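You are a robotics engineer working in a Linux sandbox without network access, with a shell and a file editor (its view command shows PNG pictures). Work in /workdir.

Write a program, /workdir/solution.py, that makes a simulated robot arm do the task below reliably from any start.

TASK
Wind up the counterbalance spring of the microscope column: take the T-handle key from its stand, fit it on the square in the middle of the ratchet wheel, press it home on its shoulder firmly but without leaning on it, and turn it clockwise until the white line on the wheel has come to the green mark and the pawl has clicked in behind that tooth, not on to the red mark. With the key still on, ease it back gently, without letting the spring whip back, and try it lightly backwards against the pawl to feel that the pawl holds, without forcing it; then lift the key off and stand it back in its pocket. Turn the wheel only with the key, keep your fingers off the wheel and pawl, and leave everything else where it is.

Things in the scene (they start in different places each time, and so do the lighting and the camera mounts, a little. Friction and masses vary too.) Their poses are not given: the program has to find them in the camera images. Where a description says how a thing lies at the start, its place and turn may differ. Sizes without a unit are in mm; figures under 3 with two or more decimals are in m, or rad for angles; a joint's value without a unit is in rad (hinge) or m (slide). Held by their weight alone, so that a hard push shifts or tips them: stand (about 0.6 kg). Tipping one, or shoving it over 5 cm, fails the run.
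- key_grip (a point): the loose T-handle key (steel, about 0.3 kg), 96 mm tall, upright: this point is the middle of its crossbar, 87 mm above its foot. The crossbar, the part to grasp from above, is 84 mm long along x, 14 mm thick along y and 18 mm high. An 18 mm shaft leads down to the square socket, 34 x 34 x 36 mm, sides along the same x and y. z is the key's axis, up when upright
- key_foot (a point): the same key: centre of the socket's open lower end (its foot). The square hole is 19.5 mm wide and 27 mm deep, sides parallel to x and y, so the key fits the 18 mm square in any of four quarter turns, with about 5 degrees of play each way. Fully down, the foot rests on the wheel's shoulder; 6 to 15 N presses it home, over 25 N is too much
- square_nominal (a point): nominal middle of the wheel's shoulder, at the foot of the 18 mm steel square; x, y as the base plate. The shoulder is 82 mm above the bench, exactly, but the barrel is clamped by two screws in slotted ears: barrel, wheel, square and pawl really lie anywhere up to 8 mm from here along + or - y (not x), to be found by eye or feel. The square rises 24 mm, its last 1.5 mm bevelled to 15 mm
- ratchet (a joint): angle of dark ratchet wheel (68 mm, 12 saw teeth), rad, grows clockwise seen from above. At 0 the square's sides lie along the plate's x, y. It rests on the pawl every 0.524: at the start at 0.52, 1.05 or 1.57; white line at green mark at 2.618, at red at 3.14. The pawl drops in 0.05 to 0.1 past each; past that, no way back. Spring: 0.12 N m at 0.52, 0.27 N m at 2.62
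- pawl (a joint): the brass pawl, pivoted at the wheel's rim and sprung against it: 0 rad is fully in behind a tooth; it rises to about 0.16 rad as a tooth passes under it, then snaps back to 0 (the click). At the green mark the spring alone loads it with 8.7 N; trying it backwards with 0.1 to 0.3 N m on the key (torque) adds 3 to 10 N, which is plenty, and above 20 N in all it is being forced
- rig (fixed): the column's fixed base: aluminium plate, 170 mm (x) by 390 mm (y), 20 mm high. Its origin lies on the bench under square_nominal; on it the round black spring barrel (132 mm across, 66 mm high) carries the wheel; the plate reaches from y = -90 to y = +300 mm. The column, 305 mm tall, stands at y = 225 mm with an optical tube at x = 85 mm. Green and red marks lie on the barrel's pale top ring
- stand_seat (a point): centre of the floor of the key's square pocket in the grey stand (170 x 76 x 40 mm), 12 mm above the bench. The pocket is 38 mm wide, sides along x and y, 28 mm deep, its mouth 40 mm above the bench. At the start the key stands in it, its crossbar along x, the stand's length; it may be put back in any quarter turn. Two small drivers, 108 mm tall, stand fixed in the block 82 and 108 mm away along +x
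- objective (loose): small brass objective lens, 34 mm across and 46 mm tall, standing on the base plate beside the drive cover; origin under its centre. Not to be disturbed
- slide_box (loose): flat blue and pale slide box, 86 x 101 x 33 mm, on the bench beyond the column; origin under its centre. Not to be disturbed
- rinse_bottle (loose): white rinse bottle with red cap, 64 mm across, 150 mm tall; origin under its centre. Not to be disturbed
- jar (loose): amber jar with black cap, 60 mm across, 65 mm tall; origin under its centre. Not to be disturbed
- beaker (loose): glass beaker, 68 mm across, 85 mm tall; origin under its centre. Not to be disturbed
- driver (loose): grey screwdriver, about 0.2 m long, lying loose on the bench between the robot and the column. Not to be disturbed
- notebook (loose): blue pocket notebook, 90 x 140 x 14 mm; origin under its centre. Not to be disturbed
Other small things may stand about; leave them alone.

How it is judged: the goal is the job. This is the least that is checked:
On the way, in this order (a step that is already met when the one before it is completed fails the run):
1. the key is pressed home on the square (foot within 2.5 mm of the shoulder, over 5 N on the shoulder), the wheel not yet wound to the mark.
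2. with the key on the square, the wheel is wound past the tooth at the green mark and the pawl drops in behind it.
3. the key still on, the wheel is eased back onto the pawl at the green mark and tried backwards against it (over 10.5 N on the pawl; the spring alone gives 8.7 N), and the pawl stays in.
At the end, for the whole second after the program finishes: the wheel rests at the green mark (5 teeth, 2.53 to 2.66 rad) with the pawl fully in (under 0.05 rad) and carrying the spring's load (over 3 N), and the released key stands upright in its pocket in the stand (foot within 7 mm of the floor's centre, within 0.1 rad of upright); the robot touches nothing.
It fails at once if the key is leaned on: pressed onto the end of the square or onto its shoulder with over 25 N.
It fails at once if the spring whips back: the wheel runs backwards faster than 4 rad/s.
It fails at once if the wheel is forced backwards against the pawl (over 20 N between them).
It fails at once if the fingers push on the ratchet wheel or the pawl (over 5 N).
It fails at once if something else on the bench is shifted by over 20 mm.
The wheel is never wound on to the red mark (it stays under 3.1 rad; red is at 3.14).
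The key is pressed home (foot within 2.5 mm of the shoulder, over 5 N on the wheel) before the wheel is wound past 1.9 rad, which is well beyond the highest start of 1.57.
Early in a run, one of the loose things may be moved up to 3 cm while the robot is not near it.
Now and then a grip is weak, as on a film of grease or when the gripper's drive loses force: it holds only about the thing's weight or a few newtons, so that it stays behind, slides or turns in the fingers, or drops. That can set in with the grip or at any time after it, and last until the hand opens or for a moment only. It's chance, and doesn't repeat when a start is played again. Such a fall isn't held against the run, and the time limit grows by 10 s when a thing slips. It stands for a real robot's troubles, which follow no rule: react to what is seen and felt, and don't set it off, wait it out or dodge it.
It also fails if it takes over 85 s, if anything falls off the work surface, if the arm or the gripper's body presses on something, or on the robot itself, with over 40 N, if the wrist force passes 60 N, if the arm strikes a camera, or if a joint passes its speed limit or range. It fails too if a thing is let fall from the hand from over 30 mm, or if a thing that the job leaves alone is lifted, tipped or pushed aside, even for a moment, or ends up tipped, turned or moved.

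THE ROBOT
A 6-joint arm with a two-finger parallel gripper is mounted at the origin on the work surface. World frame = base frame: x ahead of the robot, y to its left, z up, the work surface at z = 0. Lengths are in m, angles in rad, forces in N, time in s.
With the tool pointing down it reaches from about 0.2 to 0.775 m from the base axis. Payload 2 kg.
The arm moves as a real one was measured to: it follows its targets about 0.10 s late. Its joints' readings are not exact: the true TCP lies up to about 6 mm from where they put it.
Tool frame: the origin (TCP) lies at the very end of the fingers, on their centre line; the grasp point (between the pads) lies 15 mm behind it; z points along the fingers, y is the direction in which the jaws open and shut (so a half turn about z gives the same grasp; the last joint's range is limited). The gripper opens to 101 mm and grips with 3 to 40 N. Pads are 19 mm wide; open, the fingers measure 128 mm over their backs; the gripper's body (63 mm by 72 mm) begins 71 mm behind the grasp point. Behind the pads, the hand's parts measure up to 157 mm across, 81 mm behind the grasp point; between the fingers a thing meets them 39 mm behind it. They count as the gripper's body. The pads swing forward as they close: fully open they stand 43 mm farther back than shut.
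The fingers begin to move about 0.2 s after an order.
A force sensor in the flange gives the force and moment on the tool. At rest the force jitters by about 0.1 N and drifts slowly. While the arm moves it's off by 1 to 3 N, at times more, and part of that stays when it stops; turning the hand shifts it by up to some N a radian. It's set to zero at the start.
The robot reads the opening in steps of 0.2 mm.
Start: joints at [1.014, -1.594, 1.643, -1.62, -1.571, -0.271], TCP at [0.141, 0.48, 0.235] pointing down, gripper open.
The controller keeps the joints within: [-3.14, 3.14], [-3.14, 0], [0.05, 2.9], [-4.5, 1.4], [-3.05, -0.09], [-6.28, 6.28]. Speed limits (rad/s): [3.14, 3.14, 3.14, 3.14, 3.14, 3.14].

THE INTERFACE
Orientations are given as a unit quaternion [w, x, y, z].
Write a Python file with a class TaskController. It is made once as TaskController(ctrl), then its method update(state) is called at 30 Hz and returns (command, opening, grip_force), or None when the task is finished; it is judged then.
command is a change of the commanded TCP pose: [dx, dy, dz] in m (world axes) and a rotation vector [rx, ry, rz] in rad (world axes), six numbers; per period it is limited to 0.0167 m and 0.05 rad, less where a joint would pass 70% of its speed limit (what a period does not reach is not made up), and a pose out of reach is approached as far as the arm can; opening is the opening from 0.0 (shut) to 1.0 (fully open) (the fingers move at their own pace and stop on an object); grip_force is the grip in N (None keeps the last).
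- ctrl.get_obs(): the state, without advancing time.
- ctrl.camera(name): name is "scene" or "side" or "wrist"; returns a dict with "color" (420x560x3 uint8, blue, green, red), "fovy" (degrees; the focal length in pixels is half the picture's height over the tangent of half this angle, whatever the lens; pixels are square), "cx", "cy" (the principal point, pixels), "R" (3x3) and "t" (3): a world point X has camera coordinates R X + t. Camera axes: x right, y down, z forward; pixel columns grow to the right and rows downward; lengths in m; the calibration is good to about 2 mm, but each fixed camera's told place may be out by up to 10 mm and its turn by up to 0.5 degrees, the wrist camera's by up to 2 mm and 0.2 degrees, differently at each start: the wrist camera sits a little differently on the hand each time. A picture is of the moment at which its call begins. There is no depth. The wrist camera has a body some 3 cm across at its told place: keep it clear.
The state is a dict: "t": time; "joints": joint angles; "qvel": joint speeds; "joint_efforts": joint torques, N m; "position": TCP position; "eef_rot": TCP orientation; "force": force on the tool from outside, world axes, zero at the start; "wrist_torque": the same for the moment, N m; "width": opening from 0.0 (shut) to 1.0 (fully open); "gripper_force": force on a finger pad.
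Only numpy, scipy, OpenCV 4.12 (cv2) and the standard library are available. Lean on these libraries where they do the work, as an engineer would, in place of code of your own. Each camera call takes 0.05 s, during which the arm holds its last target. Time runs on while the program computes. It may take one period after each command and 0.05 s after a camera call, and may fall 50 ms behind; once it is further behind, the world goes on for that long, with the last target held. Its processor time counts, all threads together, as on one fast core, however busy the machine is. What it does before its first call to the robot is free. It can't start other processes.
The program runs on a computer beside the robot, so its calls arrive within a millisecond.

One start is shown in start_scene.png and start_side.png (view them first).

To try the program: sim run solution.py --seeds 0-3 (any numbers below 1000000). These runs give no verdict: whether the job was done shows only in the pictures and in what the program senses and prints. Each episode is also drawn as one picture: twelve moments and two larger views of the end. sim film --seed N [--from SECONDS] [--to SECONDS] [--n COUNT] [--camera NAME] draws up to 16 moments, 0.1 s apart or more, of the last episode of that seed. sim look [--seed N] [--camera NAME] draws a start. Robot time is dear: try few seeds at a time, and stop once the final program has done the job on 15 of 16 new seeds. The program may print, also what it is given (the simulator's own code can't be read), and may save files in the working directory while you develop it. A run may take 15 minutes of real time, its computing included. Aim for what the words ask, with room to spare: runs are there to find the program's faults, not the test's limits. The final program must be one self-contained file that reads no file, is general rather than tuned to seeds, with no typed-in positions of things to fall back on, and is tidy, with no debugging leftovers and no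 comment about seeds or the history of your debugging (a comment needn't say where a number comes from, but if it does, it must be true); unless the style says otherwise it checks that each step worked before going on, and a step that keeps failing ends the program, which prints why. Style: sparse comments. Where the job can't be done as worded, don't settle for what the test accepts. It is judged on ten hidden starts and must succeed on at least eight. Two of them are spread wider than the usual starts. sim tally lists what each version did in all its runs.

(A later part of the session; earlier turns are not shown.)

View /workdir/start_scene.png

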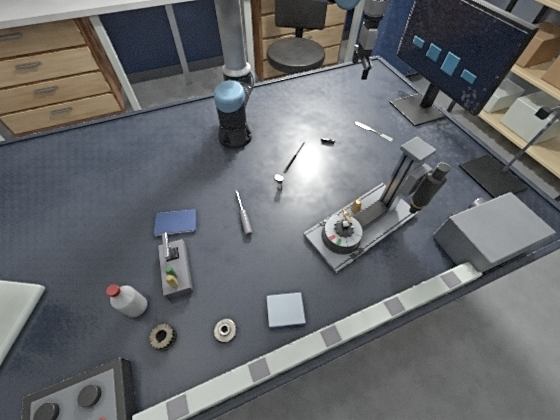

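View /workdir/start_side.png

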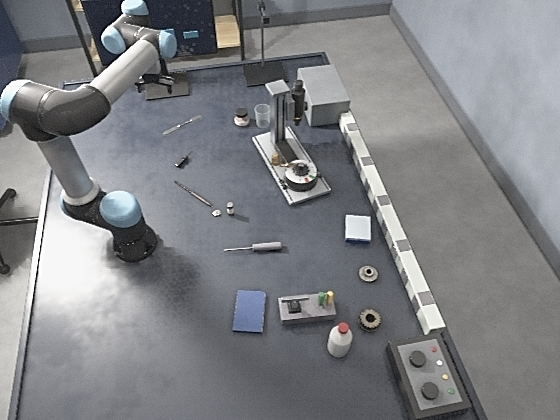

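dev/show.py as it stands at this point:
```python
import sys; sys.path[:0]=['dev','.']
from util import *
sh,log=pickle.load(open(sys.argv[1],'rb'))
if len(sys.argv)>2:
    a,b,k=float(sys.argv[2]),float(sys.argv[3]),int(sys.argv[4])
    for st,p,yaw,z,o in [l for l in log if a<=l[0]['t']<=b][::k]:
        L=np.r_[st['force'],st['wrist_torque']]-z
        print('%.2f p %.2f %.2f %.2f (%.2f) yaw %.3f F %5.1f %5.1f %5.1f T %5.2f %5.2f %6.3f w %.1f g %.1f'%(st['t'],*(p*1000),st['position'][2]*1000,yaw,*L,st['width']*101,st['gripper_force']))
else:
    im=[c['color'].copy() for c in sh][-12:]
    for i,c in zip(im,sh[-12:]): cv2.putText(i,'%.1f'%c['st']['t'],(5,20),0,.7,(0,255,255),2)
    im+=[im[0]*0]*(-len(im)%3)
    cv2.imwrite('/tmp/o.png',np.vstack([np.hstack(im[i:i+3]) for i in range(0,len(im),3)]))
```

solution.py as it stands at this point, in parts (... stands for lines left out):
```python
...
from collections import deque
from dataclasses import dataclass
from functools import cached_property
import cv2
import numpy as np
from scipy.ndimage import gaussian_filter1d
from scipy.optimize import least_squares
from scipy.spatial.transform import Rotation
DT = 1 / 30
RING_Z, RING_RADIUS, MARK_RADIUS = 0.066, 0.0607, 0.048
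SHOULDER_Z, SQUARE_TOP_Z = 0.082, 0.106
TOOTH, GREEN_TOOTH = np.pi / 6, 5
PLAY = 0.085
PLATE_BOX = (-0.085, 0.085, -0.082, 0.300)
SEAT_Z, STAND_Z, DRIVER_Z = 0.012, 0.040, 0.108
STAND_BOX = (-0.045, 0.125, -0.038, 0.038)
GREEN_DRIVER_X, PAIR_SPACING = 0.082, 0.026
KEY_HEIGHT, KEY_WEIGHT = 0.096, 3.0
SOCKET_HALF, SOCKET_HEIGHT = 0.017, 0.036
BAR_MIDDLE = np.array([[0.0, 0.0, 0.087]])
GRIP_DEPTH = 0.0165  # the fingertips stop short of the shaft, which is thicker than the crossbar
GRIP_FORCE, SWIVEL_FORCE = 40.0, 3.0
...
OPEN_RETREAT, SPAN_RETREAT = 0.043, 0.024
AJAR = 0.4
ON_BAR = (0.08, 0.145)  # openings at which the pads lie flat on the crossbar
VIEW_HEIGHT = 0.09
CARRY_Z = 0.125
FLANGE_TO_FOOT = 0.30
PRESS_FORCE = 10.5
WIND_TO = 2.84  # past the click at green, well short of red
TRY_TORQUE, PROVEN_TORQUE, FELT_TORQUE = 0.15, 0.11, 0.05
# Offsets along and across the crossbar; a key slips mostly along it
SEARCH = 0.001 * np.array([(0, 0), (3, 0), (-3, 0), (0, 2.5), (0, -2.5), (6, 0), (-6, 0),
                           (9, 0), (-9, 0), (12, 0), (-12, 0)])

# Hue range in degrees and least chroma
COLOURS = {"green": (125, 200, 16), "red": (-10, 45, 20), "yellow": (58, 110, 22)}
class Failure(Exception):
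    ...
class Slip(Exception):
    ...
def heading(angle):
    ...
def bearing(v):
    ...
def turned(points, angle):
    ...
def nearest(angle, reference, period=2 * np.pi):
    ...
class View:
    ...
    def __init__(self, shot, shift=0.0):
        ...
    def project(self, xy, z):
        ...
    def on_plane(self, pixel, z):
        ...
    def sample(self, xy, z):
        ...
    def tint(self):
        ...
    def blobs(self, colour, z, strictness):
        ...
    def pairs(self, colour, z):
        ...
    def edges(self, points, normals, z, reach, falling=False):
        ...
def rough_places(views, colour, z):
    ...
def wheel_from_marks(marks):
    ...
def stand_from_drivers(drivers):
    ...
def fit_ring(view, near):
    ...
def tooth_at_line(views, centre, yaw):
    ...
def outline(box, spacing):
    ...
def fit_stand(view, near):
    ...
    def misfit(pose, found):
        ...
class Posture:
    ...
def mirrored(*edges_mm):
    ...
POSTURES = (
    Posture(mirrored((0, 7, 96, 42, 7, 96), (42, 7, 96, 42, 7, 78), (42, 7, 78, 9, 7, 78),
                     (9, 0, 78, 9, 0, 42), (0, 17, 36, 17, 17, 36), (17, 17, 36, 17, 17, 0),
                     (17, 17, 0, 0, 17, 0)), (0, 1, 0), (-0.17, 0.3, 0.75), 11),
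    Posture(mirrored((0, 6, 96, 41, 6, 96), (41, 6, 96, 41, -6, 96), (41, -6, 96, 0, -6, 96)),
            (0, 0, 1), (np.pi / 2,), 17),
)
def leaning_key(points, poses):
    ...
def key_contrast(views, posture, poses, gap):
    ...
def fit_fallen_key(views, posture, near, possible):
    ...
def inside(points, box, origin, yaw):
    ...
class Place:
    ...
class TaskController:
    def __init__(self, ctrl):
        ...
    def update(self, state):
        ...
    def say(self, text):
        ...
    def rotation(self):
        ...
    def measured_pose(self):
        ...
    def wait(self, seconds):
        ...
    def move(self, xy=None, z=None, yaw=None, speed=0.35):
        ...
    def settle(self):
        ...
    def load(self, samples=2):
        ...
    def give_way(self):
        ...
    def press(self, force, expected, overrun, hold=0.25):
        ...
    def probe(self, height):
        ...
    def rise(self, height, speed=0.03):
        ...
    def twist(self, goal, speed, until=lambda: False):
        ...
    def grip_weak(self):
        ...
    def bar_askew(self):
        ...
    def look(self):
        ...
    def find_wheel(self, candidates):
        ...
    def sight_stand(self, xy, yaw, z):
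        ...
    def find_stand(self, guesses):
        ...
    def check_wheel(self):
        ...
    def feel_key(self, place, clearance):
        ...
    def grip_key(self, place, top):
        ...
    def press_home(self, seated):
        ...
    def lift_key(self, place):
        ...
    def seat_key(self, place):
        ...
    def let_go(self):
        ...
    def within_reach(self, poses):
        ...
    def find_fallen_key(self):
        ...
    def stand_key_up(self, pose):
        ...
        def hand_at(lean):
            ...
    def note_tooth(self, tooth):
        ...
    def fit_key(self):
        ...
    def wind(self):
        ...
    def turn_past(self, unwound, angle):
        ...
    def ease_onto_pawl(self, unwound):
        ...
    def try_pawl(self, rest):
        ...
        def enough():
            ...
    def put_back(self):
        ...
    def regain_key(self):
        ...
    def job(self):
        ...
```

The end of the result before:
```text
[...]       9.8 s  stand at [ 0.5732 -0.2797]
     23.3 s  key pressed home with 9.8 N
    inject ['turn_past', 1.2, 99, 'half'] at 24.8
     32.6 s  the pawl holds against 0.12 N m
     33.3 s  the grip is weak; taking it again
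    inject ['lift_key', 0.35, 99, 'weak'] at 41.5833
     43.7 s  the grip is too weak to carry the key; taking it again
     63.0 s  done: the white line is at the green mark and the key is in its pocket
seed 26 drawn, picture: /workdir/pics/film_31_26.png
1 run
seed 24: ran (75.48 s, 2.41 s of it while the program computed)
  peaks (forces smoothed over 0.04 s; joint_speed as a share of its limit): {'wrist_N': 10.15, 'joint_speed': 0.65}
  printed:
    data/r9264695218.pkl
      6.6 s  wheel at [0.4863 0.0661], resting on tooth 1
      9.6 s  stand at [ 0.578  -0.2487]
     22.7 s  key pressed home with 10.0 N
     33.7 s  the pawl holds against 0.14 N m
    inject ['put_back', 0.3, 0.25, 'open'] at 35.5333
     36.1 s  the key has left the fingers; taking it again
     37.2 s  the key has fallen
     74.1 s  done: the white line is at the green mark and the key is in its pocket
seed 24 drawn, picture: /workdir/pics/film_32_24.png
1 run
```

```bash
cd /workdir; python3 dev/show.py data/r9216308895.pkl 24.6 33 6; echo; python3 dev/show.py data/r9264695218.pkl 28.3 33.7 3
```

View /workdir/pics/film_32_24.png

```text
24.60 p 626.08 76.35 167.06 (166.73) yaw -0.348 F   0.2   0.6   0.6 T -0.08 -0.09  0.238 w 12.3 g 35.0
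24.80 p 626.08 76.35 167.06 (166.72) yaw -0.468 F  -0.3   0.4  -0.2 T -0.04 -0.10  0.259 w 12.3 g 35.1
25.00 p 626.08 76.35 167.06 (166.61) yaw -0.588 F   0.6   0.3  -0.3 T  0.02  0.02  0.239 w 13.6 g 11.4
25.20 p 626.08 76.35 167.06 (166.62) yaw -0.708 F  -0.7   1.1  -0.4 T  0.05  0.01  0.241 w 13.6 g 11.5
25.40 p 626.08 76.35 167.06 (166.62) yaw -0.828 F  -0.2   1.0  -0.4 T  0.08 -0.02  0.259 w 13.6 g 11.7
25.60 p 626.08 76.35 167.06 (166.62) yaw -0.948 F  -0.3   0.8  -0.2 T  0.09 -0.02  0.294 w 13.6 g 12.3
25.80 p 626.08 76.36 167.06 (166.63) yaw -1.068 F  -0.3   1.0  -0.5 T  0.12 -0.05  0.284 w 13.6 g 12.7
26.00 p 626.08 76.38 167.06 (166.63) yaw -1.162 F  -0.9   0.8  -0.5 T  0.09 -0.02  0.302 w 13.6 g 12.9
26.20 p 626.08 76.41 167.06 (166.63) yaw -1.212 F  -0.1   1.6  -0.4 T  0.15 -0.05  0.283 w 13.6 g 12.8
26.40 p 626.08 76.44 167.06 (166.63) yaw -1.239 F  -0.5   1.2  -0.0 T  0.16 -0.06  0.290 w 13.6 g 12.9
26.60 p 626.08 76.48 167.06 (166.64) yaw -1.252 F   0.0   1.1   0.4 T  0.15 -0.05  0.287 w 13.6 g 12.9
26.80 p 626.08 76.48 167.06 (166.63) yaw -1.252 F   0.4   1.3   0.3 T  0.15 -0.06  0.274 w 13.6 g 12.9
27.00 p 626.08 76.50 167.06 (166.63) yaw -1.229 F  -0.2   1.2  -0.2 T  0.11 -0.07  0.261 w 13.6 g 12.1
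27.20 p 626.08 76.51 167.06 (166.62) yaw -1.179 F   0.0   0.8   0.4 T  0.11 -0.06  0.228 w 13.6 g 12.0
27.40 p 626.08 76.51 167.06 (166.63) yaw -1.129 F  -0.2   1.3  -0.4 T  0.09 -0.07  0.230 w 13.6 g 11.9
27.60 p 626.08 76.52 167.06 (166.63) yaw -1.079 F  -0.1   1.5   0.1 T  0.07 -0.04  0.207 w 13.6 g 11.8
27.80 p 626.08 76.52 167.06 (166.62) yaw -1.029 F  -0.1   1.5  -0.3 T  0.09 -0.08  0.176 w 13.6 g 10.8
28.00 p 626.12 76.52 167.06 (166.66) yaw -0.984 F   0.2   0.6   0.4 T  0.07 -0.14 -0.028 w 13.6 g 9.8
28.20 p 626.12 76.52 167.06 (166.67) yaw -0.958 F   0.0   0.4   0.5 T -0.02  0.02 -0.007 w 13.6 g 9.8
28.40 p 626.12 76.52 167.06 (166.68) yaw -0.945 F  -1.0   1.2   0.4 T -0.01  0.03 -0.038 w 13.6 g 9.8
28.60 p 626.12 76.52 167.06 (166.68) yaw -0.945 F  -0.2   1.5   0.7 T  0.01  0.02 -0.053 w 13.6 g 9.8
28.80 p 626.12 76.52 167.06 (166.68) yaw -0.942 F  -0.6   1.5   0.7 T -0.01  0.01 -0.003 w 13.6 g 9.8
29.00 p 626.12 76.52 167.06 (166.68) yaw -0.917 F  -0.0   0.7   0.7 T -0.02  0.02  0.023 w 13.6 g 9.8
29.20 p 626.12 76.52 167.06 (166.67) yaw -0.903 F  -0.1   0.9  -0.0 T -0.01  0.02  0.031 w 13.6 g 9.8
29.40 p 626.12 76.52 167.06 (166.68) yaw -0.895 F  -1.1   1.0   0.3 T -0.02  0.03  0.019 w 13.6 g 9.8
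29.60 p 626.12 76.52 167.06 (166.68) yaw -0.885 F  -0.5   0.1   0.2 T -0.02  0.02  0.040 w 13.6 g 9.8
29.80 p 626.12 76.52 167.06 (166.68) yaw -0.875 F  -0.6   0.6   0.2 T -0.02  0.01  0.024 w 13.6 g 9.8
30.00 p 626.12 76.52 167.06 (166.69) yaw -0.865 F  -0.9   0.6   0.1 T -0.02  0.01  0.037 w 13.6 g 9.8
30.20 p 626.12 76.52 167.06 (166.68) yaw -0.855 F  -0.1   0.4   0.1 T -0.01  0.01  0.042 w 13.6 g 9.8
30.40 p 626.12 76.52 167.06 (166.69) yaw -0.845 F  -0.1   0.7   0.6 T  0.01 -0.04  0.019 w 13.6 g 9.8
30.60 p 626.12 76.52 167.06 (166.69) yaw -0.835 F  -0.4   0.6   1.5 T  0.06 -0.04  0.032 w 13.6 g 9.8
30.80 p 626.12 76.52 167.06 (166.70) yaw -0.825 F  -0.2   0.7   0.9 T  0.04 -0.08  0.005 w 13.6 g 9.8
31.00 p 626.13 76.52 167.06 (166.68) yaw -0.815 F  -0.3   0.6   0.3 T  0.02 -0.13 -0.016 w 13.4 g 10.0
31.20 p 626.16 76.52 167.06 (166.70) yaw -0.806 F  -0.1   0.2   0.3 T  0.03 -0.14 -0.092 w 13.4 g 10.0
31.40 p 626.16 76.52 167.06 (166.70) yaw -0.806 F   0.5   0.1   0.4 T  0.03 -0.14 -0.107 w 13.4 g 10.1
31.60 p 626.16 76.52 167.06 (166.70) yaw -0.806 F   0.4   0.4   0.1 T  0.03 -0.14 -0.127 w 13.4 g 10.1
31.80 p 626.17 76.52 167.06 (166.70) yaw -0.818 F   0.3   0.2   0.5 T  0.04 -0.13 -0.094 w 13.4 g 10.0
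32.00 p 626.18 76.52 167.06 (166.69) yaw -0.866 F   0.4   1.9   0.2 T  0.06 -0.03 -0.006 w 13.4 g 10.0
32.20 p 626.18 76.52 167.06 (166.68) yaw -0.911 F  -0.4   1.3  -0.4 T -0.03 -0.01  0.016 w 13.4 g 10.0
32.40 p 626.18 76.52 167.06 (166.68) yaw -0.935 F  -0.8   0.9   0.1 T -0.01  0.01  0.029 w 13.4 g 10.0
32.60 p 626.18 76.52 166.83 (166.68) yaw -0.945 F  -1.4   1.1   0.8 T -0.00  0.03  0.016 w 13.4 g 10.0
32.80 p 626.18 76.52 165.43 (165.92) yaw -0.945 F  -0.9   1.3   0.8 T -0.00  0.04  0.026 w 13.4 g 10.0
33.00 p 625.94 76.52 165.00 (165.52) yaw -0.945 F  -2.9   0.8   9.9 T -0.09  0.84  0.031 w 13.4 g 11.2

28.30 p 486.10 66.04 166.28 (166.05) yaw -1.315 F   2.3   0.3   0.3 T -0.09 -0.09  0.206 w 12.3 g 35.2
28.40 p 486.10 66.03 166.28 (166.05) yaw -1.290 F   2.3   0.4  -0.5 T -0.11 -0.09  0.201 w 12.3 g 35.2
28.50 p 486.10 66.03 166.28 (166.05) yaw -1.265 F   2.3   0.5   0.9 T -0.05 -0.08  0.198 w 12.3 g 35.2
28.60 p 486.10 66.03 166.28 (166.05) yaw -1.240 F   2.9   0.3   0.2 T -0.06 -0.08  0.181 w 12.3 g 35.2
28.70 p 486.10 66.03 166.28 (166.05) yaw -1.215 F   2.9   0.1   0.0 T -0.06 -0.08  0.186 w 12.3 g 35.2
28.80 p 486.10 66.03 166.28 (166.05) yaw -1.190 F   2.0   0.6   0.5 T -0.05 -0.08  0.183 w 12.3 g 35.2
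28.90 p 486.10 66.03 166.28 (166.05) yaw -1.165 F   2.5   1.1   0.4 T -0.03 -0.08  0.171 w 12.3 g 35.2
29.00 p 486.10 66.03 166.28 (166.05) yaw -1.140 F   3.1   1.3   0.3 T -0.01 -0.14  0.127 w 12.3 g 35.1
29.10 p 486.13 66.03 166.28 (166.06) yaw -1.116 F   3.2   0.8  -0.1 T  0.03 -0.34 -0.038 w 12.3 g 35.1
29.20 p 486.20 66.03 166.28 (166.05) yaw -1.097 F   3.0   1.0   0.1 T  0.00 -0.26 -0.059 w 12.3 g 35.0
29.30 p 486.22 66.03 166.28 (166.02) yaw -1.084 F   3.0   0.8  -0.4 T -0.01 -0.10 -0.052 w 12.3 g 35.0
29.40 p 486.22 66.03 166.28 (166.00) yaw -1.074 F   2.5   0.7  -0.5 T  0.00 -0.02 -0.060 w 12.3 g 35.0
29.50 p 486.22 66.03 166.28 (165.99) yaw -1.067 F   2.4   0.7  -0.5 T -0.00 -0.01 -0.069 w 12.3 g 35.0
29.60 p 486.22 66.03 166.28 (165.99) yaw -1.064 F   2.6   0.7  -0.4 T -0.01 -0.02 -0.070 w 12.3 g 35.0
29.70 p 486.22 66.03 166.28 (165.99) yaw -1.064 F   2.4   1.0  -0.7 T -0.01 -0.02 -0.056 w 12.3 g 35.0
29.80 p 486.22 66.03 166.28 (165.99) yaw -1.064 F   2.6   1.0  -0.3 T -0.02 -0.03 -0.068 w 12.3 g 35.0
29.90 p 486.22 66.03 166.28 (165.99) yaw -1.064 F   2.4   1.2  -0.5 T -0.01 -0.02 -0.061 w 12.3 g 35.0
30.00 p 486.22 66.03 166.28 (165.99) yaw -1.057 F   2.6   1.0  -0.8 T -0.02 -0.01  0.014 w 12.3 g 35.0
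30.10 p 486.22 66.03 166.28 (165.99) yaw -1.044 F   2.5   0.3  -0.9 T -0.02 -0.02  0.018 w 12.3 g 35.0
30.20 p 486.22 66.03 166.28 (165.99) yaw -1.033 F   2.5   0.7   0.3 T -0.01 -0.01 -0.001 w 12.3 g 35.0
30.30 p 486.22 66.03 166.28 (165.99) yaw -1.026 F   2.3   0.5  -0.4 T -0.01 -0.02  0.003 w 12.3 g 35.0
30.40 p 486.22 66.03 166.28 (165.99) yaw -1.022 F   2.0   1.4   0.0 T -0.00 -0.01  0.013 w 12.3 g 35.0
30.50 p 486.22 66.03 166.28 (165.99) yaw -1.017 F   1.4   0.7   0.1 T -0.00 -0.01  0.022 w 12.3 g 35.0
30.60 p 486.22 66.03 166.28 (165.99) yaw -1.012 F   1.7   0.9  -0.1 T  0.00 -0.01  0.029 w 12.3 g 35.0
30.70 p 486.22 66.03 166.28 (165.99) yaw -1.007 F   2.0   0.9   0.5 T  0.01 -0.00  0.015 w 12.3 g 35.0
30.80 p 486.22 66.03 166.28 (165.99) yaw -1.002 F   2.1   0.3  -0.2 T -0.00 -0.02  0.024 w 12.3 g 35.0
30.90 p 486.22 66.03 166.28 (165.99) yaw -0.997 F   2.4   0.4   0.1 T -0.01 -0.02  0.016 w 12.3 g 35.0
31.00 p 486.22 66.03 166.28 (165.99) yaw -0.992 F   2.8   0.7  -0.1 T  0.00 -0.04  0.007 w 12.3 g 35.0
31.10 p 486.22 66.03 166.28 (166.00) yaw -0.987 F   2.6   1.0  -0.3 T  0.01 -0.07  0.011 w 12.3 g 35.0
31.20 p 486.22 66.03 166.28 (166.01) yaw -0.982 F   2.7   1.3  -0.2 T  0.01 -0.12 -0.003 w 12.3 g 35.0
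31.30 p 486.23 66.03 166.28 (166.01) yaw -0.977 F   2.9   1.3  -0.6 T  0.02 -0.17 -0.000 w 12.3 g 35.0
31.40 p 486.26 66.03 166.28 (166.02) yaw -0.972 F   2.6   1.0  -0.3 T  0.02 -0.19 -0.001 w 12.3 g 35.0
31.50 p 486.28 66.03 166.28 (166.03) yaw -0.967 F   2.5   0.9  -0.6 T  0.03 -0.20  0.014 w 12.3 g 35.0
31.60 p 486.32 66.03 166.28 (166.03) yaw -0.962 F   2.6   0.8  -0.3 T  0.05 -0.22  0.006 w 12.3 g 35.0
31.70 p 486.34 66.03 166.28 (166.02) yaw -0.957 F   2.8   0.8  -0.1 T  0.10 -0.18 -0.003 w 12.3 g 35.0
31.80 p 486.37 66.04 166.28 (166.03) yaw -0.952 F   2.0   1.0   0.1 T  0.13 -0.16  0.001 w 12.3 g 35.1
31.90 p 486.38 66.05 166.28 (166.02) yaw -0.947 F   2.8   1.2  -0.3 T  0.14 -0.13 -0.022 w 12.3 g 35.1
32.00 p 486.39 66.07 166.28 (166.03) yaw -0.942 F   2.8   1.1   0.7 T  0.16 -0.09 -0.045 w 12.3 g 35.1
32.10 p 486.39 66.09 166.28 (166.02) yaw -0.937 F   2.4   1.3   0.5 T  0.15 -0.08 -0.083 w 12.3 g 35.1
32.20 p 486.39 66.10 166.28 (166.02) yaw -0.932 F   2.4   1.6   0.5 T  0.13 -0.09 -0.121 w 12.3 g 35.1
32.30 p 486.39 66.11 166.28 (166.02) yaw -0.927 F   2.4   1.1   0.1 T  0.09 -0.09 -0.158 w 12.3 g 35.1
32.40 p 486.39 66.11 166.28 (166.03) yaw -0.927 F   2.7   0.7   0.4 T  0.09 -0.09 -0.170 w 12.3 g 35.1
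32.50 p 486.39 66.11 166.28 (166.00) yaw -0.927 F   2.1   0.9  -0.1 T  0.12 -0.11 -0.133 w 12.3 g 35.2
32.60 p 486.39 66.11 166.28 (166.00) yaw -0.927 F   2.1   0.6   0.1 T  0.13 -0.12 -0.134 w 12.3 g 35.2
32.70 p 486.39 66.11 166.28 (166.00) yaw -0.927 F   2.2   1.0  -0.3 T  0.13 -0.11 -0.143 w 12.3 g 35.2
32.80 p 486.39 66.11 166.28 (166.00) yaw -0.927 F   2.1   1.1   0.1 T  0.12 -0.11 -0.130 w 12.3 g 35.2
32.90 p 486.39 66.11 166.28 (166.00) yaw -0.934 F   1.7   0.6   0.0 T  0.12 -0.10 -0.124 w 12.3 g 35.2
33.00 p 486.40 66.12 166.28 (166.00) yaw -0.950 F   2.5   1.3  -0.4 T  0.10 -0.10 -0.076 w 12.3 g 35.2
33.10 p 486.40 66.12 166.28 (166.00) yaw -0.977 F   1.9   1.1  -0.1 T  0.09 -0.09  0.009 w 12.3 g 35.2
33.20 p 486.40 66.12 166.28 (166.00) yaw -1.005 F   1.9   0.7  -0.7 T -0.00 -0.02  0.031 w 12.3 g 35.2
33.30 p 486.40 66.12 166.28 (165.99) yaw -1.025 F   2.1   1.1   0.1 T  0.01 -0.00  0.030 w 12.3 g 35.2
33.40 p 486.40 66.12 166.28 (166.00) yaw -1.040 F   2.0   1.2   0.0 T  0.01 -0.01  0.000 w 12.3 g 35.2
33.50 p 486.40 66.12 166.28 (166.00) yaw -1.051 F   2.4   1.2   0.8 T  0.02 -0.00  0.008 w 12.3 g 35.2
33.60 p 486.40 66.12 166.28 (165.99) yaw -1.059 F   2.6   0.5   0.4 T  0.00 -0.02  0.018 w 12.3 g 35.2
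33.70 p 486.40 66.12 166.28 (165.99) yaw -1.064 F   2.2   0.5   0.4 T  0.01 -0.01  0.019 w 12.3 g 35.2
```

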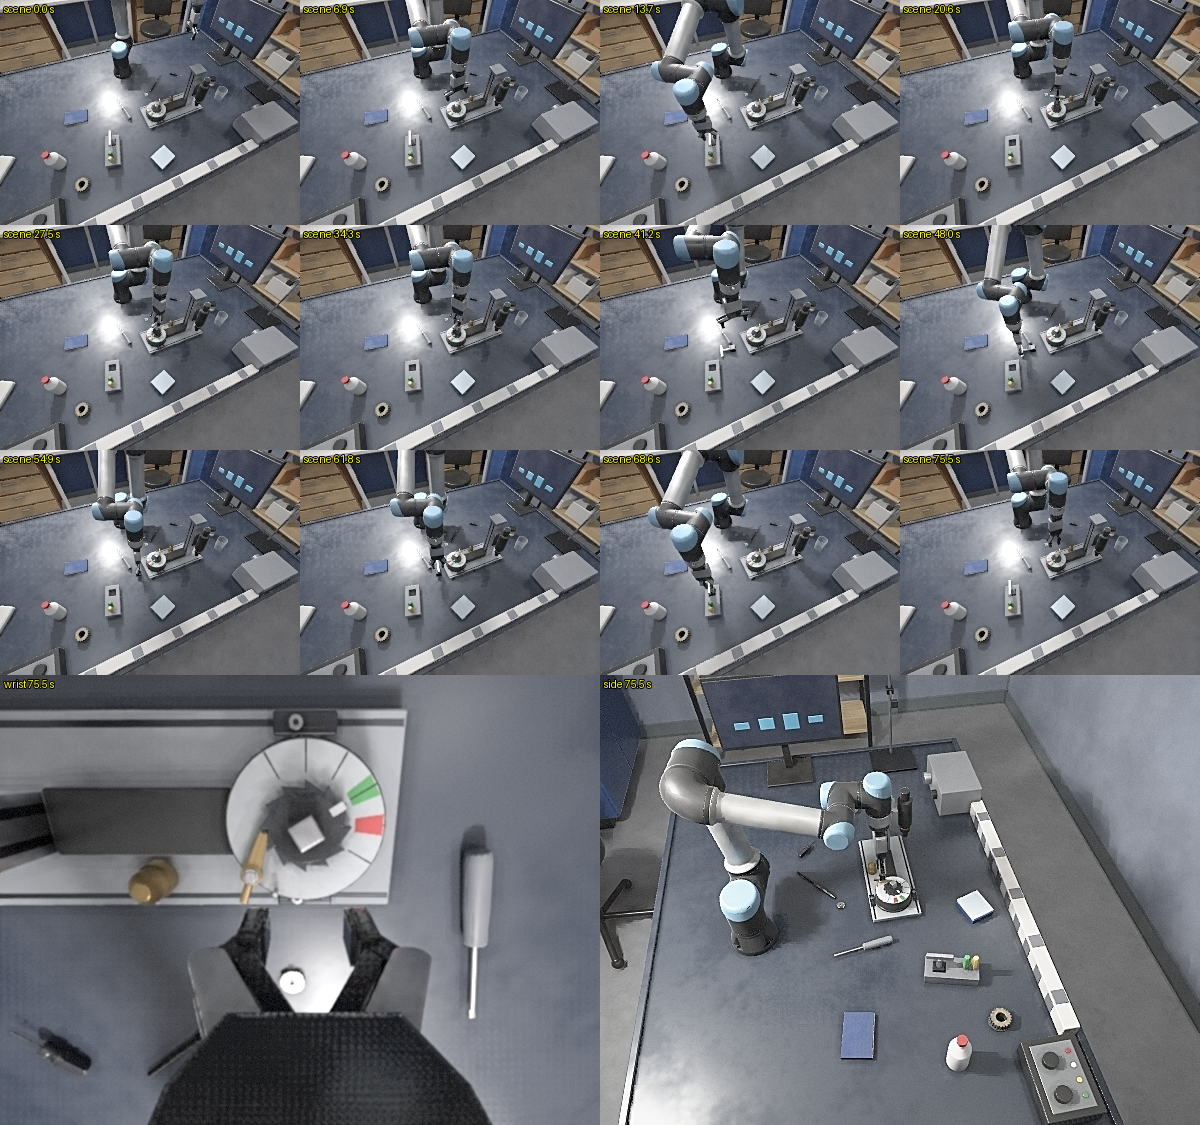

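```bash
cd /workdir; . dev/fn.sh; sed -i 's/FELT_TORQUE = 0.15, 0.11/FELT_TORQUE = 0.16, 0.11/' solution.py; mkinj "[('turn_past',2.0,99,'weak')]"; sim run dev/run.py --seeds 27 | tee /tmp/out2; python3 dev/show.py $(grep -o 'data/.*pkl' /tmp/out2) 25 34 6
```

```text
seed 27: ran (64.4 s)
  peaks (forces smoothed over 0.04 s; joint_speed as a share of its limit): {'wrist_N': 8.9, 'joint_speed': 0.5}
  printed:
    data/r9394865729.pkl
      6.5 s  wheel at [0.6272 0.1433], resting on tooth 1
      9.9 s  stand at [ 0.4254 -0.3057]
     23.4 s  key pressed home with 9.8 N
    inject ['turn_past', 2.0, 99, 'weak'] at 25.7
     32.0 s  the key turns in the fingers; taking it again
     50.2 s  the pawl holds against 0.21 N m
     63.0 s  done: the white line is at the green mark and the key is in its pocket
seed 27 drawn, picture: /workdir/pics/film_33_27.png
1 run
25.00 p 627.37 143.23 167.12 (166.84) yaw 0.289 F  -0.6   0.2   0.7 T -0.19 -0.07  0.202 w 12.3 g 35.1
25.20 p 627.37 143.18 167.12 (166.83) yaw 0.169 F  -0.9  -0.7   0.8 T -0.20 -0.07  0.192 w 12.3 g 35.1
25.40 p 627.37 143.12 167.12 (166.83) yaw 0.049 F  -1.2  -0.7   1.2 T -0.20 -0.02  0.204 w 12.3 g 35.1
25.60 p 627.37 143.06 167.12 (166.83) yaw -0.071 F  -1.3  -0.1   0.4 T -0.19  0.04  0.220 w 12.3 g 35.1
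25.80 p 627.37 143.05 167.12 (166.79) yaw -0.124 F  -2.3  -0.2  -0.1 T  0.01  0.13  0.175 w 17.8 g 6.3
26.00 p 627.36 143.05 167.12 (166.79) yaw -0.081 F  -2.6  -0.5   0.2 T  0.01  0.11  0.140 w 18.0 g 5.1
26.20 p 627.35 143.05 167.12 (166.78) yaw -0.021 F  -1.9   0.1   0.3 T  0.05  0.09  0.146 w 18.0 g 4.9
26.40 p 627.35 143.05 167.12 (166.79) yaw 0.039 F  -2.3  -0.1   0.4 T  0.08  0.10  0.132 w 18.0 g 4.8
26.60 p 627.35 143.05 167.12 (166.79) yaw 0.099 F  -2.0   0.3   0.6 T  0.12  0.06  0.124 w 18.0 g 4.6
26.80 p 627.35 143.06 167.12 (166.85) yaw 0.159 F  -1.6  -0.5   1.4 T  0.10  0.01  0.021 w 17.4 g 2.6
27.00 p 627.35 143.06 167.12 (166.97) yaw 0.219 F  -1.1   0.3   1.7 T  0.06  0.03  0.023 w 16.3 g 2.6
27.20 p 627.35 143.08 167.12 (167.07) yaw 0.279 F  -1.5   0.1   2.7 T  0.15  0.01  0.022 w 15.2 g 2.6
27.40 p 627.35 143.13 167.12 (167.15) yaw 0.310 F   0.0   1.1   3.5 T  0.25 -0.08  0.015 w 14.2 g 2.6
27.60 p 627.35 143.20 167.12 (167.15) yaw 0.352 F  -1.1   0.2   3.1 T  0.19 -0.01 -0.023 w 13.8 g 2.7
27.80 p 627.33 143.22 167.12 (167.13) yaw 0.380 F  -1.4   0.3   3.0 T -0.00  0.22 -0.024 w 13.8 g 2.7
28.00 p 627.26 143.21 167.12 (167.11) yaw 0.395 F  -1.8  -0.2   3.4 T -0.13  0.21 -0.018 w 13.8 g 2.8
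28.20 p 627.25 143.21 167.12 (167.10) yaw 0.395 F  -1.6  -0.5   3.1 T -0.18  0.16 -0.013 w 13.8 g 2.8
28.40 p 627.24 143.20 167.12 (167.11) yaw 0.397 F  -1.6  -0.6   3.5 T -0.18  0.16 -0.002 w 13.8 g 2.8
28.60 p 627.21 143.14 167.12 (167.10) yaw 0.420 F  -1.0  -1.0   3.2 T -0.22  0.11  0.003 w 13.8 g 2.8
28.80 p 627.21 143.09 167.12 (167.10) yaw 0.436 F  -0.7  -0.2   2.9 T -0.16  0.03  0.002 w 13.8 g 2.8
29.00 p 627.21 143.06 167.12 (167.10) yaw 0.444 F  -1.3  -0.5   2.8 T -0.14  0.07 -0.004 w 13.8 g 2.8
29.20 p 627.21 143.04 167.12 (167.10) yaw 0.454 F  -0.9  -0.3   2.9 T -0.05  0.03 -0.027 w 13.8 g 2.9
29.40 p 627.21 143.04 167.12 (167.10) yaw 0.464 F  -0.4  -0.1   3.1 T  0.05 -0.05 -0.028 w 13.8 g 3.0
29.60 p 627.22 143.05 167.12 (167.11) yaw 0.474 F   0.2   0.3   3.1 T  0.14 -0.14 -0.042 w 13.8 g 3.0
29.80 p 627.24 143.11 167.12 (167.12) yaw 0.484 F  -0.7   1.0   3.1 T  0.23 -0.11 -0.040 w 13.8 g 3.1
30.00 p 627.25 143.20 167.12 (167.13) yaw 0.494 F  -0.5   1.3   3.3 T  0.30 -0.12 -0.062 w 13.8 g 3.2
30.20 p 627.26 143.30 167.12 (167.13) yaw 0.504 F  -0.0   1.0   2.5 T  0.28 -0.14 -0.053 w 13.8 g 3.2
30.40 p 627.28 143.40 167.12 (167.14) yaw 0.514 F   0.1   0.3   2.6 T  0.27 -0.13 -0.051 w 13.8 g 3.2
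30.60 p 627.30 143.48 167.12 (167.15) yaw 0.524 F  -0.3   0.6   3.1 T  0.22 -0.11 -0.076 w 13.8 g 3.8
30.80 p 627.30 143.48 167.12 (167.14) yaw 0.524 F  -0.7   0.3   3.0 T  0.17 -0.07 -0.102 w 13.8 g 4.5
31.00 p 627.30 143.48 167.12 (167.16) yaw 0.524 F  -0.6  -0.0   3.0 T  0.17 -0.06 -0.100 w 13.8 g 4.6
31.20 p 627.30 143.51 167.12 (167.15) yaw 0.517 F  -0.6   0.2   3.1 T  0.17 -0.07 -0.099 w 13.8 g 4.5
31.40 p 627.30 143.54 167.12 (167.13) yaw 0.474 F  -0.4   0.3   2.8 T  0.13  0.01  0.032 w 13.8 g 2.7
31.60 p 627.33 143.54 167.12 (167.11) yaw 0.429 F  -0.6  -0.1   3.0 T -0.13 -0.18  0.038 w 13.8 g 2.8
31.80 p 627.34 143.54 167.12 (167.11) yaw 0.406 F  -0.6   0.2   3.2 T -0.06 -0.02  0.037 w 13.8 g 2.8
32.00 p 627.34 143.54 167.12 (167.11) yaw 0.395 F  -2.0  -0.4   3.1 T -0.07  0.00  0.026 w 13.8 g 2.8
32.20 p 627.34 143.54 167.12 (167.42) yaw 0.395 F  -1.0  -0.2   6.2 T  0.04 -0.07  0.031 w 11.9 g 38.5
32.40 p 627.34 143.54 167.12 (167.12) yaw 0.395 F  -0.8  -1.0   3.3 T -0.03  0.05  0.014 w 36.2 g 0.0
32.60 p 627.34 143.54 168.42 (167.13) yaw 0.395 F  -1.2  -0.7   2.9 T -0.03  0.04  0.014 w 40.3 g 0.0
32.80 p 627.34 143.54 195.35 (175.15) yaw 0.395 F  -0.3  -0.2   1.7 T -0.01  0.04  0.010 w 40.3 g 0.0
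33.00 p 627.34 143.54 216.71 (207.12) yaw 0.395 F  -0.7   0.4   4.3 T -0.02  0.03  0.011 w 40.3 g 0.0
33.20 p 627.25 143.33 214.17 (216.78) yaw 0.395 F  -1.2  -0.6   2.9 T -0.01  0.05  0.014 w 40.3 g 0.0
33.40 p 627.23 143.27 213.29 (213.47) yaw 0.395 F  -0.8   0.5   3.0 T  0.01  0.05  0.023 w 40.3 g 0.0
33.60 p 627.23 143.27 213.29 (213.29) yaw 0.395 F  -1.1   0.3   3.4 T  0.01  0.04  0.013 w 29.0 g 0.0
33.80 p 627.23 143.27 213.29 (213.29) yaw 0.395 F  -1.0   0.5   3.1 T  0.01  0.05  0.021 w 3.6 g 0.0
34.00 p 627.23 143.27 213.29 (213.29) yaw 0.395 F  -1.2   0.4   3.2 T  0.01  0.05  0.017 w -0.0 g 0.0
```

```bash
cd /workdir; md5sum solution.py; sim run solution.py --seeds 1000-1007 | grep -v drawn
```

```text
acacf414335bf73d6a59f7906ffcaec0  solution.py
seed 1000: ran (46.3 s)
  peaks (forces smoothed over 0.04 s; joint_speed as a share of its limit): {'wrist_N': 7.21, 'joint_speed': 0.6}
  printed:
      6.7 s  wheel at [0.6672 0.076 ], resting on tooth 2
      9.7 s  stand at [ 0.5432 -0.2106]
     22.9 s  key pressed home with 9.4 N
     33.1 s  the pawl holds against 0.20 N m
     45.0 s  done: the white line is at the green mark and the key is in its pocket
seed 1001: ran (46.93 s)
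  peaks (forces smoothed over 0.04 s; joint_speed as a share of its limit): {'wrist_N': 8.12, 'joint_speed': 0.52}
  printed:
      7.1 s  wheel at [ 0.6253 -0.0264], resting on tooth 3
     10.4 s  stand at [ 0.5061 -0.4326]
     23.9 s  key pressed home with 9.7 N
     33.4 s  the pawl holds against 0.21 N m
     45.6 s  done: the white line is at the green mark and the key is in its pocket
seed 1002: ran (47.03 s)
  peaks (forces smoothed over 0.04 s; joint_speed as a share of its limit): {'wrist_N': 8.04, 'joint_speed': 0.57}
  printed:
      6.8 s  wheel at [0.537  0.0013], resting on tooth 3
     10.0 s  stand at [ 0.5822 -0.4043]
     23.9 s  key pressed home with 10.0 N
     33.5 s  the pawl holds against 0.20 N m
     45.7 s  done: the white line is at the green mark and the key is in its pocket
seed 1003: ran (46.1 s)
  peaks (forces smoothed over 0.04 s; joint_speed as a share of its limit): {'wrist_N': 9.08, 'joint_speed': 0.67}
  printed:
      6.6 s  wheel at [0.4733 0.0702], resting on tooth 2
      9.5 s  stand at [ 0.6677 -0.1552]
     22.7 s  key pressed home with 10.2 N
     33.1 s  the pawl holds against 0.22 N m
     44.8 s  done: the white line is at the green mark and the key is in its pocket
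seed 1004: ran (46.53 s)
  peaks (forces smoothed over 0.04 s; joint_speed as a share of its limit): {'wrist_N': 9.45, 'joint_speed': 0.55}
  printed:
      6.5 s  wheel at [0.5445 0.1004], resting on tooth 2
      9.6 s  stand at [ 0.5546 -0.2702]
     23.2 s  key pressed home with 10.1 N
     33.2 s  the pawl holds against 0.22 N m
     45.2 s  done: the white line is at the green mark and the key is in its pocket
seed 1005: ran (47.47 s)
  peaks (forces smoothed over 0.04 s; joint_speed as a share of its limit): {'wrist_N': 8.85, 'joint_speed': 0.6}
  printed:
      6.8 s  wheel at [0.5231 0.0204], resting on tooth 1
      9.8 s  stand at [ 0.5794 -0.3026]
     23.4 s  key pressed home with 9.8 N
     34.3 s  the pawl holds against 0.21 N m
     46.1 s  done: the white line is at the green mark and the key is in its pocket
seed 1006: ran (47.0 s)
  peaks (forces smoothed over 0.04 s; joint_speed as a share of its limit): {'wrist_N': 8.65, 'joint_speed': 0.59}
  printed:
      6.0 s  wheel at [0.4912 0.1714], resting on tooth 3
      9.6 s  stand at [ 0.5608 -0.3533]
     23.2 s  key pressed home with 10.1 N
     32.8 s  the pawl holds against 0.22 N m
     45.6 s  done: the white line is at the green mark and the key is in its pocket
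seed 1007: ran (47.0 s)
  peaks (forces smoothed over 0.04 s; joint_speed as a share of its limit): {'wrist_N': 10.18, 'joint_speed': 0.64}
  printed:
      6.4 s  wheel at [0.462  0.0379], resting on tooth 1
      9.5 s  stand at [ 0.4176 -0.3125]
     22.6 s  key pressed home with 10.1 N
     33.7 s  the pawl holds against 0.22 N m
     45.6 s  done: the white line is at the green mark and the key is in its pocket
8 run
```

```bash
cd /workdir; sim run solution.py --seeds 1008-1015 | grep -v drawn; sim tally; cat > /tmp/a.py <<'E'
import cv2,glob,numpy as np
im=[]
for s in range(1000,1016):
    I=cv2.imread(glob.glob(f'pics/film_*_{s}.png')[0]); t=np.hstack([cv2.resize(I[675:930,180:430],(200,204)),cv2.resize(I[780:1080,800:1094],(200,204))]); cv2.putText(t,str(s),(3,15),0,.5,(0,255,255),2); im.append(t)
cv2.imwrite('/tmp/o.png',cv2.resize(np.vstack([np.hstack(im[i:i+4]) for i in range(0,16,4)]),None,fx=1.2,fy=1.2))
E
python3 /tmp/a.py
```

View /tmp/o.png

```text
seed 1008: ran (47.27 s)
  peaks (forces smoothed over 0.04 s; joint_speed as a share of its limit): {'wrist_N': 11.37, 'joint_speed': 0.68}
  printed:
      6.7 s  wheel at [0.4717 0.1133], resting on tooth 1
      9.7 s  stand at [ 0.4187 -0.2115]
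     23.0 s  key pressed home with 10.1 N
     34.0 s  the pawl holds against 0.20 N m
     45.9 s  done: the white line is at the green mark and the key is in its pocket
seed 1009: ran (55.23 s)
  peaks (forces smoothed over 0.04 s; joint_speed as a share of its limit): {'wrist_N': 8.71, 'joint_speed': 0.48}
  printed:
      6.5 s  wheel at [0.6185 0.0743], resting on tooth 2
      9.8 s  stand at [ 0.4899 -0.3494]
     23.0 s  the key has shifted in the fingers; taking it again
     41.3 s  the pawl holds against 0.22 N m
     53.9 s  done: the white line is at the green mark and the key is in its pocket
seed 1010: ran (45.93 s)
  peaks (forces smoothed over 0.04 s; joint_speed as a share of its limit): {'wrist_N': 10.57, 'joint_speed': 0.64}
  printed:
      7.1 s  wheel at [0.5136 0.0006], resting on tooth 1
      9.8 s  stand at [ 0.4556 -0.2125]
     22.5 s  key pressed home with 9.9 N
     33.5 s  the pawl holds against 0.22 N m
     44.6 s  done: the white line is at the green mark and the key is in its pocket
seed 1011: ran (46.3 s)
  peaks (forces smoothed over 0.04 s; joint_speed as a share of its limit): {'wrist_N': 9.59, 'joint_speed': 0.63}
  printed:
      6.3 s  wheel at [0.4498 0.0456], resting on tooth 1
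      9.2 s  stand at [ 0.6222 -0.1976]
     22.3 s  key pressed home with 10.2 N
     33.3 s  the pawl holds against 0.19 N m
     45.0 s  done: the white line is at the green mark and the key is in its pocket
seed 1012: ran (49.27 s)
  peaks (forces smoothed over 0.04 s; joint_speed as a share of its limit): {'wrist_N': 8.66, 'joint_speed': 0.69}
  printed:
      6.4 s  wheel at [0.475  0.2081], resting on tooth 1
     10.0 s  stand at [ 0.4498 -0.3398]
     23.9 s  key pressed home with 10.0 N
     35.0 s  the pawl holds against 0.21 N m
     47.9 s  done: the white line is at the green mark and the key is in its pocket
seed 1013: ran (47.23 s)
  peaks (forces smoothed over 0.04 s; joint_speed as a share of its limit): {'wrist_N': 9.14, 'joint_speed': 0.54}
  printed:
      6.6 s  wheel at [0.5693 0.0771], resting on tooth 2
      9.9 s  stand at [ 0.4567 -0.3395]
     23.4 s  key pressed home with 9.6 N
     33.7 s  the pawl holds against 0.19 N m
     45.9 s  done: the white line is at the green mark and the key is in its pocket
seed 1014: ran (47.47 s)
  peaks (forces smoothed over 0.04 s; joint_speed as a share of its limit): {'wrist_N': 7.51, 'joint_speed': 0.53}
  printed:
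      6.7 s  wheel at [0.6165 0.1753], resting on tooth 3
     10.2 s  stand at [ 0.5799 -0.3194]
     24.1 s  key pressed home with 9.8 N
     33.4 s  the pawl holds against 0.21 N m
     46.1 s  done: the white line is at the green mark and the key is in its pocket
seed 1015: ran (46.27 s)
  peaks (forces smoothed over 0.04 s; joint_speed as a share of its limit): {'wrist_N': 8.43, 'joint_speed': 0.6}
  printed:
      6.5 s  wheel at [0.6335 0.0721], resting on tooth 1
      9.3 s  stand at [ 0.6002 -0.1933]
     22.4 s  key pressed home with 9.5 N
     33.4 s  the pawl holds against 0.23 N m
     44.9 s  done: the white line is at the green mark and the key is in its pocket
8 run
versions 1-8: 22 runs
version 9, dev/run.py: 1 runs, on seeds 21; peak wrist force 8 N, highest fall 84 mm, largest shift of a thing to be left alone 0 mm
version 10, dev/run.py: 1 runs, on seeds 22; peak wrist force 9 N, highest fall 29 mm, largest shift of a thing to be left alone 0 mm
version 11, dev/run.py: 1 runs, on seeds 23; peak wrist force 9 N, highest fall 101 mm, largest shift of a thing to be left alone 0 mm
version 12, dev/run.py: 1 runs, on seeds 23; peak wrist force 12 N, highest fall 90 mm, largest shift of a thing to be left alone 0 mm
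version 13, dev/run.py: 1 runs, on seeds 20; peak wrist force 52 N, highest fall 78 mm, largest shift of a thing to be left alone 0 mm
version 14, dev/run.py: 1 runs, on seeds 20; peak wrist force 10 N, highest fall 78 mm, largest shift of a thing to be left alone 0 mm
version 15, dev/run.py: 1 runs, on seeds 24; peak wrist force 11 N, highest fall 90 mm, largest shift of a thing to be left alone 0 mm
version 16, dev/run.py: 1 runs, on seeds 25; peak wrist force 8 N, highest fall 0 mm, largest shift of a thing to be left alone 0 mm
version 17, dev/run.py: 1 runs, on seeds 26; peak wrist force 10 N, highest fall 0 mm, largest shift of a thing to be left alone 0 mm
version 18, dev/run.py: 1 runs, on seeds 24; peak wrist force 10 N, highest fall 89 mm, largest shift of a thing to be left alone 0 mm
version 19, dev/run.py: 1 runs, on seeds 27; peak wrist force 9 N, highest fall 0 mm, largest shift of a thing to be left alone 0 mm
version 20, solution.py as it stands: 16 runs, on seeds 1000-1015; peak wrist force 11 N, highest fall 0 mm, largest shift of a thing to be left alone 0 mm
```

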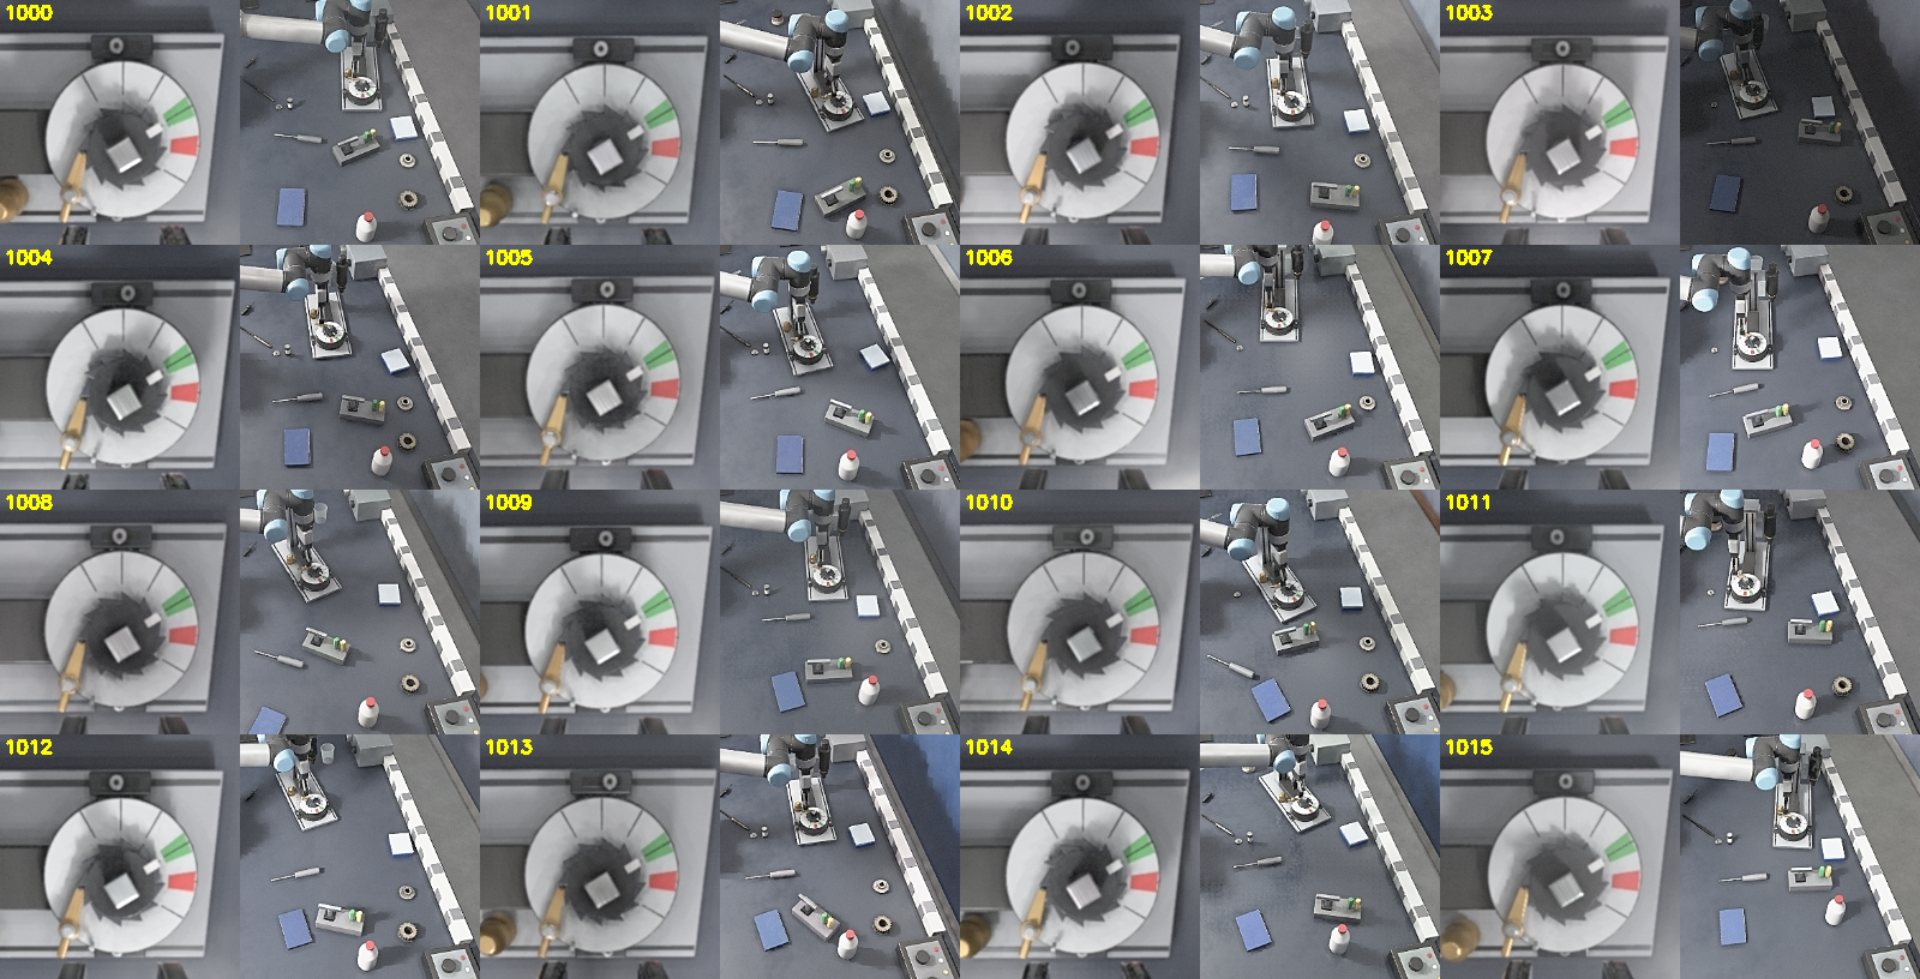

